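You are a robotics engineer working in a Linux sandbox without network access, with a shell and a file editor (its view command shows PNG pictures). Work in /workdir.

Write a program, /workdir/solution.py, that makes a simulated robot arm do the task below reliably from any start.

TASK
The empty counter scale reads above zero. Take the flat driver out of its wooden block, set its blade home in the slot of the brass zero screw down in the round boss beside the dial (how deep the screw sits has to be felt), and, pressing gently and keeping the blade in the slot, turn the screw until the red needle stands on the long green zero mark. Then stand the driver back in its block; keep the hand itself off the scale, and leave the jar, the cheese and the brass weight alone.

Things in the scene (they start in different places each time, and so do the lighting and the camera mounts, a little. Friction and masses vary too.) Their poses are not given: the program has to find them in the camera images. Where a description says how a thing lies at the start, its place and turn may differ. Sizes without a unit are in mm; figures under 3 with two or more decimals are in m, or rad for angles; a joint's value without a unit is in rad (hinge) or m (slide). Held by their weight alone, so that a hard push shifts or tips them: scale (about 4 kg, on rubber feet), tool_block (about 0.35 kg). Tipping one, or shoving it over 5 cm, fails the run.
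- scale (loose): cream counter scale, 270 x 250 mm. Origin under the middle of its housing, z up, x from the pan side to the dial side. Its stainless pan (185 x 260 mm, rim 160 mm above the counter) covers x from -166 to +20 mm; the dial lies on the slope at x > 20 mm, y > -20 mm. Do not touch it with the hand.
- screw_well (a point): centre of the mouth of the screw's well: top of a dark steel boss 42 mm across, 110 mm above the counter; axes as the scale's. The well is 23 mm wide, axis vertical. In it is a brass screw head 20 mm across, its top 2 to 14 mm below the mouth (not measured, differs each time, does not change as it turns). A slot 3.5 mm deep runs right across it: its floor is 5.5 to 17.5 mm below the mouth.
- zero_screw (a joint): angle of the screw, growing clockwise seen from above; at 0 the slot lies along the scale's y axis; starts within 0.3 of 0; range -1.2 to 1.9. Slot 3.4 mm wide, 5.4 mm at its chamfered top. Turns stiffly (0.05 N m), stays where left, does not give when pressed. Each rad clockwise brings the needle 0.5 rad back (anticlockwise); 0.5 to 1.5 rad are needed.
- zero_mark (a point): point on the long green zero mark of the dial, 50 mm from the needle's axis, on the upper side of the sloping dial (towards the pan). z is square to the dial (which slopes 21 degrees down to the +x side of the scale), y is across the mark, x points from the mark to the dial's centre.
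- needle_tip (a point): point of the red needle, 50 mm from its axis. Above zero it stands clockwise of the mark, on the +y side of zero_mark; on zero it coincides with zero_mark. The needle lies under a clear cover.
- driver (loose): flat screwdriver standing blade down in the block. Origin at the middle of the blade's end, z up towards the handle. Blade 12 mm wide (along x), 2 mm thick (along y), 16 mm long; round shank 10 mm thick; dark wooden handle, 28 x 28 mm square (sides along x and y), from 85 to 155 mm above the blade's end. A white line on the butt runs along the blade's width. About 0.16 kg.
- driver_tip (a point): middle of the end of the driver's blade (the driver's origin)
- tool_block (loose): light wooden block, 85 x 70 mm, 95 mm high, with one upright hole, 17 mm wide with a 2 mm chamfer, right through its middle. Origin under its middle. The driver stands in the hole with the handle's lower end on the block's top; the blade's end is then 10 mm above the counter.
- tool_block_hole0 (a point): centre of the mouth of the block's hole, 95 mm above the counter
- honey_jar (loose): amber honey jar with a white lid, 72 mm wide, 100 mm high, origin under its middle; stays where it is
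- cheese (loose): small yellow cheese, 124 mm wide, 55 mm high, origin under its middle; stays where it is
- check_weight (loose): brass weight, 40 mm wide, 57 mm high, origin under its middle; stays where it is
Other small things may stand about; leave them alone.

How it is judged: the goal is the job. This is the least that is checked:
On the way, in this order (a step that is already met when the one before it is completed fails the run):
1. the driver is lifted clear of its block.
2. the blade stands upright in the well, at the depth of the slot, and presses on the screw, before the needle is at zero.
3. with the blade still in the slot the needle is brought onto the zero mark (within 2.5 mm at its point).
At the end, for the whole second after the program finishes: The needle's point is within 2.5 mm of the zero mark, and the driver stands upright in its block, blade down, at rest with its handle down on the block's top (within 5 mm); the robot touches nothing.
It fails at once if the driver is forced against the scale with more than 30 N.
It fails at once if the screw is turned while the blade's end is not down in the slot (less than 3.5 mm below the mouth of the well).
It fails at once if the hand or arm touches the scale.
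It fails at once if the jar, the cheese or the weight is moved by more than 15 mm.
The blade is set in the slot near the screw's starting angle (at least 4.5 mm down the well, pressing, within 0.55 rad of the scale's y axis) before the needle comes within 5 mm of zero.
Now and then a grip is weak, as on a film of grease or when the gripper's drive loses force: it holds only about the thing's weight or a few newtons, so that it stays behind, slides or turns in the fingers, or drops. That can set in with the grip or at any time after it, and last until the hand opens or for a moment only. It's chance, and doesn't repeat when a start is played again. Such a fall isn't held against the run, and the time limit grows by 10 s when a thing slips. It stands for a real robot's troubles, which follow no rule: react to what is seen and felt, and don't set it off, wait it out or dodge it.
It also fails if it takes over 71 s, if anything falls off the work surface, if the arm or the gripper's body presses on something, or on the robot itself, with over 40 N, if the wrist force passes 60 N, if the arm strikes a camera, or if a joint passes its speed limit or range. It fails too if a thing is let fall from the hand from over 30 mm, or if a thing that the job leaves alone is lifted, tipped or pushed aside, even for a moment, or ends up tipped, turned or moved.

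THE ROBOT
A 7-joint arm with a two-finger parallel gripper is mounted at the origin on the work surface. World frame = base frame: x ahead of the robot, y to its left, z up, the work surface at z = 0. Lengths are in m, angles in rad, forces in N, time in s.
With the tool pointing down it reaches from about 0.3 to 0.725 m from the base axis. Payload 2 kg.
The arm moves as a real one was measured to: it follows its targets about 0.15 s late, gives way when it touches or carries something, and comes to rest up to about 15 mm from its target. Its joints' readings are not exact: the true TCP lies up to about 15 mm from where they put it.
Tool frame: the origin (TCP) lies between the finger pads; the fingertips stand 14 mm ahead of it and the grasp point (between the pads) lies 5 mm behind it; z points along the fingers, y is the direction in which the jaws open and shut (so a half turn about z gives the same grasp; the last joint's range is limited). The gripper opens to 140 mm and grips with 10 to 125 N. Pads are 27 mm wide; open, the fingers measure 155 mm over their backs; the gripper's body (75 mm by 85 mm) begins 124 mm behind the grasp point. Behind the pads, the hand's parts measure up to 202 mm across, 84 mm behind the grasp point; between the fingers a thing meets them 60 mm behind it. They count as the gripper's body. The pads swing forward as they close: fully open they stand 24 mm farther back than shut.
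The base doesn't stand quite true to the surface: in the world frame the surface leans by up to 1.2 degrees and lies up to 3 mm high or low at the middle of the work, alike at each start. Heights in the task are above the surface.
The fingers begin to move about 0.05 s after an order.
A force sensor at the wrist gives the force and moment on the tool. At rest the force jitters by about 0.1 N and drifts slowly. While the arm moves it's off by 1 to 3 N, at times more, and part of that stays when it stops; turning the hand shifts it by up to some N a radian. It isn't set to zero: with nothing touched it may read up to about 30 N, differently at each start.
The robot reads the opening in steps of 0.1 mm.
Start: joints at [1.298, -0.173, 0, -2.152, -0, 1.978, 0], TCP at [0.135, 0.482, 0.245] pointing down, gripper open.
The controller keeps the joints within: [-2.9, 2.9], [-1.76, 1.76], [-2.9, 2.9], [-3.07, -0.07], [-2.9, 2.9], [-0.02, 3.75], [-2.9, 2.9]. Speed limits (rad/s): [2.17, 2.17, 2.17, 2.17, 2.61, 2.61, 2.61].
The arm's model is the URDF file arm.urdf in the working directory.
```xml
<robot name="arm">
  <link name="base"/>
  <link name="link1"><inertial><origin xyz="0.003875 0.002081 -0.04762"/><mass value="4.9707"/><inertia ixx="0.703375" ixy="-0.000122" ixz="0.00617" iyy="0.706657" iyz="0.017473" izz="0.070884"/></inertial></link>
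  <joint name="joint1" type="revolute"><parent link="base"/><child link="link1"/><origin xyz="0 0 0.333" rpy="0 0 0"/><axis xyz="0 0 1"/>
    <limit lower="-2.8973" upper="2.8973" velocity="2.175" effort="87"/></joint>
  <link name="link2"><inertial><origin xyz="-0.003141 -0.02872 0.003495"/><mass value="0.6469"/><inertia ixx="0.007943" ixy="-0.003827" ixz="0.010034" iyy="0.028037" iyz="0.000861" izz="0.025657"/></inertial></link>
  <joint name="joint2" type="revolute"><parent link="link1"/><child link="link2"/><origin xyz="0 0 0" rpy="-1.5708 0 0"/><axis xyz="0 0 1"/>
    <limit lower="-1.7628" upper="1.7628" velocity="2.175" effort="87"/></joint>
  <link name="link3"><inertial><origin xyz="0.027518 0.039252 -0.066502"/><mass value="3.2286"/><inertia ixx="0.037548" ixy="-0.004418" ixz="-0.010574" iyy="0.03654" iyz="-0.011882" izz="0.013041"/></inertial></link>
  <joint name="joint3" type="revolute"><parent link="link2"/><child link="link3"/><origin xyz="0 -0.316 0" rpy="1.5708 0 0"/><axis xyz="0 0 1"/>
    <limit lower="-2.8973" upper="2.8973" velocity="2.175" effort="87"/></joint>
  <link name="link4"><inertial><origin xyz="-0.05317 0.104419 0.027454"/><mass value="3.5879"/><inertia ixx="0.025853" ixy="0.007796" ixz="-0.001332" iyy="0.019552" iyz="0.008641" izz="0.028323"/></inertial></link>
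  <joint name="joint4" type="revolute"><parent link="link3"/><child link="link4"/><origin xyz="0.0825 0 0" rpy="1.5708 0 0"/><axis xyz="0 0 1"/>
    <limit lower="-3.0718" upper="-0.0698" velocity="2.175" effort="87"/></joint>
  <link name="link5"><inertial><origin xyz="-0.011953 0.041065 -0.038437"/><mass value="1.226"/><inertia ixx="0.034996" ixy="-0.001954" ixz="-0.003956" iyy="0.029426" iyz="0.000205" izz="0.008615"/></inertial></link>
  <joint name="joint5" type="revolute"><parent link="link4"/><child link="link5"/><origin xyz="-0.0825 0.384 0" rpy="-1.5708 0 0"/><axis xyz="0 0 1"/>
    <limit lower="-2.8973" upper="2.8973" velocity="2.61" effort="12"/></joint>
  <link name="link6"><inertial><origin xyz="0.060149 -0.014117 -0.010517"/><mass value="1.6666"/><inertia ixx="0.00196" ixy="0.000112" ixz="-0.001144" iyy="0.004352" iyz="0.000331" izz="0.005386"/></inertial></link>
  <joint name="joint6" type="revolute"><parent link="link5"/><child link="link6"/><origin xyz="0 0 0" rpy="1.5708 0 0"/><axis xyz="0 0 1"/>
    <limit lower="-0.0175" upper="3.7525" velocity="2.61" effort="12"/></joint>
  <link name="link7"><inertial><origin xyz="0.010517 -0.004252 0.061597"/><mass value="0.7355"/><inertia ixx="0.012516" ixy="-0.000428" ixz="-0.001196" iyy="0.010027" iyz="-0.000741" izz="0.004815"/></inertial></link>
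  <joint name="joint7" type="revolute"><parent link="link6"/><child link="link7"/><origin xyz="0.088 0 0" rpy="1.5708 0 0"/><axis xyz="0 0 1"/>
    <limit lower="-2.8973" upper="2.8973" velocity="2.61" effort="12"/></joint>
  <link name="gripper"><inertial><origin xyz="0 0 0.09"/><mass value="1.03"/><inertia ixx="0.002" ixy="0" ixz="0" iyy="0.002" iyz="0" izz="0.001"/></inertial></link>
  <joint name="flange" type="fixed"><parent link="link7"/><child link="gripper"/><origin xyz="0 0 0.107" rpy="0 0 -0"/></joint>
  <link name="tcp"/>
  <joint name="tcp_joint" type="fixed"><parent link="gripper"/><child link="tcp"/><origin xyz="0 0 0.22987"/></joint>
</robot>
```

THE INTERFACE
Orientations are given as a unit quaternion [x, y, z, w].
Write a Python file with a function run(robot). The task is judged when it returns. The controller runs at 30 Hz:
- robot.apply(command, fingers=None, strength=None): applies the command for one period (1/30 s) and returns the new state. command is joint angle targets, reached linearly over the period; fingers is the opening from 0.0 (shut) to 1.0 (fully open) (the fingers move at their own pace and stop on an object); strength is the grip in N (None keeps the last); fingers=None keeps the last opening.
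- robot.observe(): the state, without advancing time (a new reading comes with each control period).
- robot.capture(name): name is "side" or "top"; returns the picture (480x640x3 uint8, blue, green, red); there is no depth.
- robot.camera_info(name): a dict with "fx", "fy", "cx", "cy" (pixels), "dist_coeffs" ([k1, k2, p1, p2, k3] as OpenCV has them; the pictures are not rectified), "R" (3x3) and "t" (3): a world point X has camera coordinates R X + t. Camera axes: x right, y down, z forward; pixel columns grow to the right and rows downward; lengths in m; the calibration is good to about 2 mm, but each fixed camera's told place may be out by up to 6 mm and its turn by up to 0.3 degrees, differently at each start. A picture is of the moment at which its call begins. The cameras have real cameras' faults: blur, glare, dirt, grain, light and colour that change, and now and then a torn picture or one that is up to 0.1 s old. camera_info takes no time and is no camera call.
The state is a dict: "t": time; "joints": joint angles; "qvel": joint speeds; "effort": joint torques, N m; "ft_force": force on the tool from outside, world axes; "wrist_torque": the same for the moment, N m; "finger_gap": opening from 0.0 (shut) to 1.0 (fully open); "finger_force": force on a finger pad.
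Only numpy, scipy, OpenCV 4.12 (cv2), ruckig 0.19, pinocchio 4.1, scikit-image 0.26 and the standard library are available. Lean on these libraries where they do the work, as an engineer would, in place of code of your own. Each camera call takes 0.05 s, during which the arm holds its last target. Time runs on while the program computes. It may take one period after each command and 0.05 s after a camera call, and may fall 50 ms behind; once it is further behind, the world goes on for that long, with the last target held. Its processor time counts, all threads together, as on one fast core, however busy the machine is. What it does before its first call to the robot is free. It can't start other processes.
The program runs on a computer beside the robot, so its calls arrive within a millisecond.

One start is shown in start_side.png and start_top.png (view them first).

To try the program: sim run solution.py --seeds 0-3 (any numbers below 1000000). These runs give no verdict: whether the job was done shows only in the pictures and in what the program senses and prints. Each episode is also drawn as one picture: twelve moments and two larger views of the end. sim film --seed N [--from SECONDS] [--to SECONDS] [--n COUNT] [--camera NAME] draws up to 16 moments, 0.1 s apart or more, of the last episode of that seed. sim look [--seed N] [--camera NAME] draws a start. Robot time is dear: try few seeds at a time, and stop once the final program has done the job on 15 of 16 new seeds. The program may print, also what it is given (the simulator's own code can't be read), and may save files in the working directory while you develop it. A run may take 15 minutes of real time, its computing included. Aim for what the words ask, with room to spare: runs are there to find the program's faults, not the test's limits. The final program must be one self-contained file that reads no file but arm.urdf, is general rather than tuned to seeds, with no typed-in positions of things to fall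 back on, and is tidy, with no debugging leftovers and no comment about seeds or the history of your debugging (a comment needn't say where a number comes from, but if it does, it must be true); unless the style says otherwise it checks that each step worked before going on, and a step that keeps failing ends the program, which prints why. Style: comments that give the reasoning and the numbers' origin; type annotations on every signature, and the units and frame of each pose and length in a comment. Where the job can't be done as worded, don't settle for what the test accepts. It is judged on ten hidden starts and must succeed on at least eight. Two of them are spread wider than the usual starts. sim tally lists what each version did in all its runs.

View /workdir/start_side.png

View /workdir/start_top.png

```bash
cd /workdir; ls -la; sim --help; sim run --help; sim look --help; sim film --help; nproc; python3 -V
```

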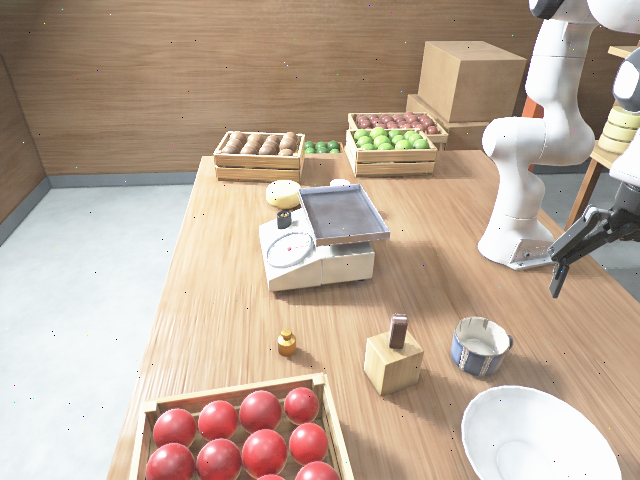

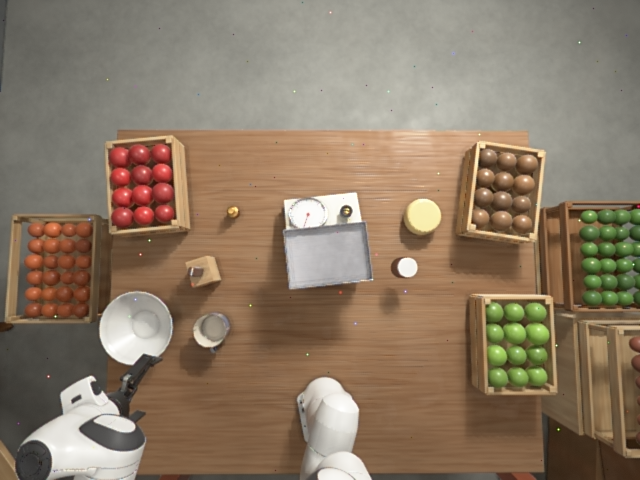

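```text
total 788
drwxr-xr-x  3 agent agent   4096 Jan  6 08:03 .
drwxr-xr-x 23 root  root    4096 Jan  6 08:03 ..
-rw-r--r--  1 agent agent   3564 Jan  1  1970 arm.urdf
drwxr-xr-x  2 agent agent   4096 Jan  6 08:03 pics
-rw-r--r--  1 agent agent 446346 Jan  1  1970 start_side.png
-rw-r--r--  1 agent agent 343236 Jan  1  1970 start_top.png
usage: sim [-h] {run,look,film,tally} ...

positional arguments:
  {run,look,film,tally}

options:
  -h, --help            show this help message and exit
usage: sim run [-h] [--seeds SEEDS] [--film] program

positional arguments:
  program

options:
  -h, --help     show this help message and exit
  --seeds SEEDS
  --film
usage: sim look [-h] [--seed SEED] [--camera CAMERA]

options:
  -h, --help       show this help message and exit
  --seed SEED
  --camera CAMERA
usage: sim film [-h] [--seed SEED] [--from START] [--to STOP] [--n N]
                [--camera CAMERA]

options:
  -h, --help       show this help message and exit
  --seed SEED
  --from START
  --to STOP
  --n N
  --camera CAMERA
4
Python 3.13.15
```

```bash
cd /workdir; mkdir -p data; cat > grab.py <<'E'
import numpy as np, cv2, pickle, time, os, glob
def run(robot):
    s=robot.observe()
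    d={'s':s}
    for c in ('top','side'):
        d[c+'_info']=robot.camera_info(c)
        d[c]=[]
    for i in range(8):
        for c in ('top','side'):
            d[c].append(robot.capture(c))
    n=len(glob.glob('data/g*.pkl'))
    pickle.dump(d,open('data/g%03d.pkl'%n,'wb'))
    if n==0:
        print(s); print(d['top_info'],d['side_info'], os.getcwd())
    print(n, robot.observe()['t'])
E
sim run grab.py --seeds 0-3; ls pics data; sim look --seed 5; sim tally
```

```text
seed 0: ran (2.21 s, 0.11 s of it while the program computed)
  peaks (forces smoothed over 0.04 s; joint_speed as a share of its limit): {'wrist_N': 0.03, 'joint_speed': 0.0}
  printed:
    {'t': 0.0, 'joints': array([ 1.29799843e+00, -1.72918652e-01,  3.42131413e-06, -2.15178366e+00,
            6.50384775e-08,  1.97837812e+00,  3.44012722e-06]), 'qvel': array([-0.0023584 , -0.00118746, -0.00199128,  0.00025403,  0.00120737,
            0.00408943,  0.00017164]), 'effort': array([  0.0289577 , -25.55804517,  -0.15900162,  24.02237609,
             0.65447354,   2.60960433,   0.05046582]), 'ft_force': array([ 2.18197438,  4.03732135, -6.75253402]), 'wrist_torque': array([ 0.09989491, -0.1350645 , -0.05089873]), 'finger_force': 0.0, 'finger_gap': 0.9996785714285713}
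    {'fx': 349.21333333333337, 'fy': 349.21333333333337, 'cx': 317.3733333333333, 'cy': 245.17999999999998, 'dist_coeffs': array([0., 0., 0., 0., 0.]), 'R': array([[ 0.01109755, -0.99991313,  0.00711226],
           [-0.99650469, -0.0116481 , -0.08272075],
           [ 0.08279641, -0.0061694 , -0.99654739]]), 't': array([0.01948058, 0.53937315, 1.19924021])} {'fx': 434.235, 'fy': 434.235, 'cx': 321.485, 'cy': 241.515, 'dist_coeffs': array([0., 0., 0., 0., 0.]), 'R': array([[-0.99528832,  0.09688723, -0.00374527],
           [ 0.05749871,  0.55868055, -0.82738742],
           [-0.07807087, -0.82370438, -0.56161911]]), 't': array([0.53199164, 0.02735809, 1.26740303])} /workdir
    0 0.9083
seed 1: ran (2.15 s, 0.05 s of it while the program computed)
  peaks (forces smoothed over 0.04 s; joint_speed as a share of its limit): {'wrist_N': 0.03, 'joint_speed': 0.0}
  printed:
    3 0.85
seed 2: ran (2.17 s, 0.07 s of it while the program computed)
  peaks (forces smoothed over 0.04 s; joint_speed as a share of its limit): {'wrist_N': 0.03, 'joint_speed': 0.0}
  printed:
    2 0.8667
seed 3: ran (2.2 s, 0.1 s of it while the program computed)
  peaks (forces smoothed over 0.04 s; joint_speed as a share of its limit): {'wrist_N': 0.03, 'joint_speed': 0.0}
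  printed:
    1 0.9
4 run
data:
g000.pkl
g001.pkl
g002.pkl
g003.pkl

pics:
picture: /workdir/pics/look_1.png
version 1, grab.py: 4 runs, on seeds 0-3; peak wrist force 0 N, highest fall 0 mm, largest shift of a thing to be left alone 0 mm
The program as it stands hasn't run.
```

```bash
cd /workdir; cat > v.py <<'E'
import pickle,numpy as np,cv2,glob
np.set_printoptions(precision=4,suppress=True)
T=[];S=[];F=[]
for f in sorted(glob.glob('data/g*.pkl'))[:4]:
    d=pickle.load(open(f,'rb'))
    for c in('top','side'):
        i=d[c+'_info']; print(c,-i['R'].T@i['t'],i['fx'],i['dist_coeffs'])
    t=np.median(d['top'],0).astype('u1'); s=np.median(d['side'],0).astype('u1')
    F.append(np.hstack([t,s]))
cv2.imwrite('pics/a.png',np.vstack(F))
E
python3 v.py; ls pics
```

View /workdir/pics/a.png

```text
top [0.438  0.0332 1.2396] 349.21333333333337 [0. 0. 0. 0. 0.]
side [0.6269 0.9771 0.7364] 434.235 [0. 0. 0. 0. 0.]
top [0.4641 0.0218 1.2557] 349.21333333333337 [0. 0. 0. 0. 0.]
side [0.6443 0.9876 0.7291] 434.235 [0. 0. 0. 0. 0.]
top [0.4352 0.025  1.2228] 349.21333333333337 [0. 0. 0. 0. 0.]
side [0.6283 0.9855 0.7403] 434.235 [0. 0. 0. 0. 0.]
top [0.4373 0.0537 1.2213] 349.21333333333337 [0. 0. 0. 0. 0.]
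side [0.6433 0.9745 0.7323] 434.235 [0. 0. 0. 0. 0.]
a.png
look_1.png
```

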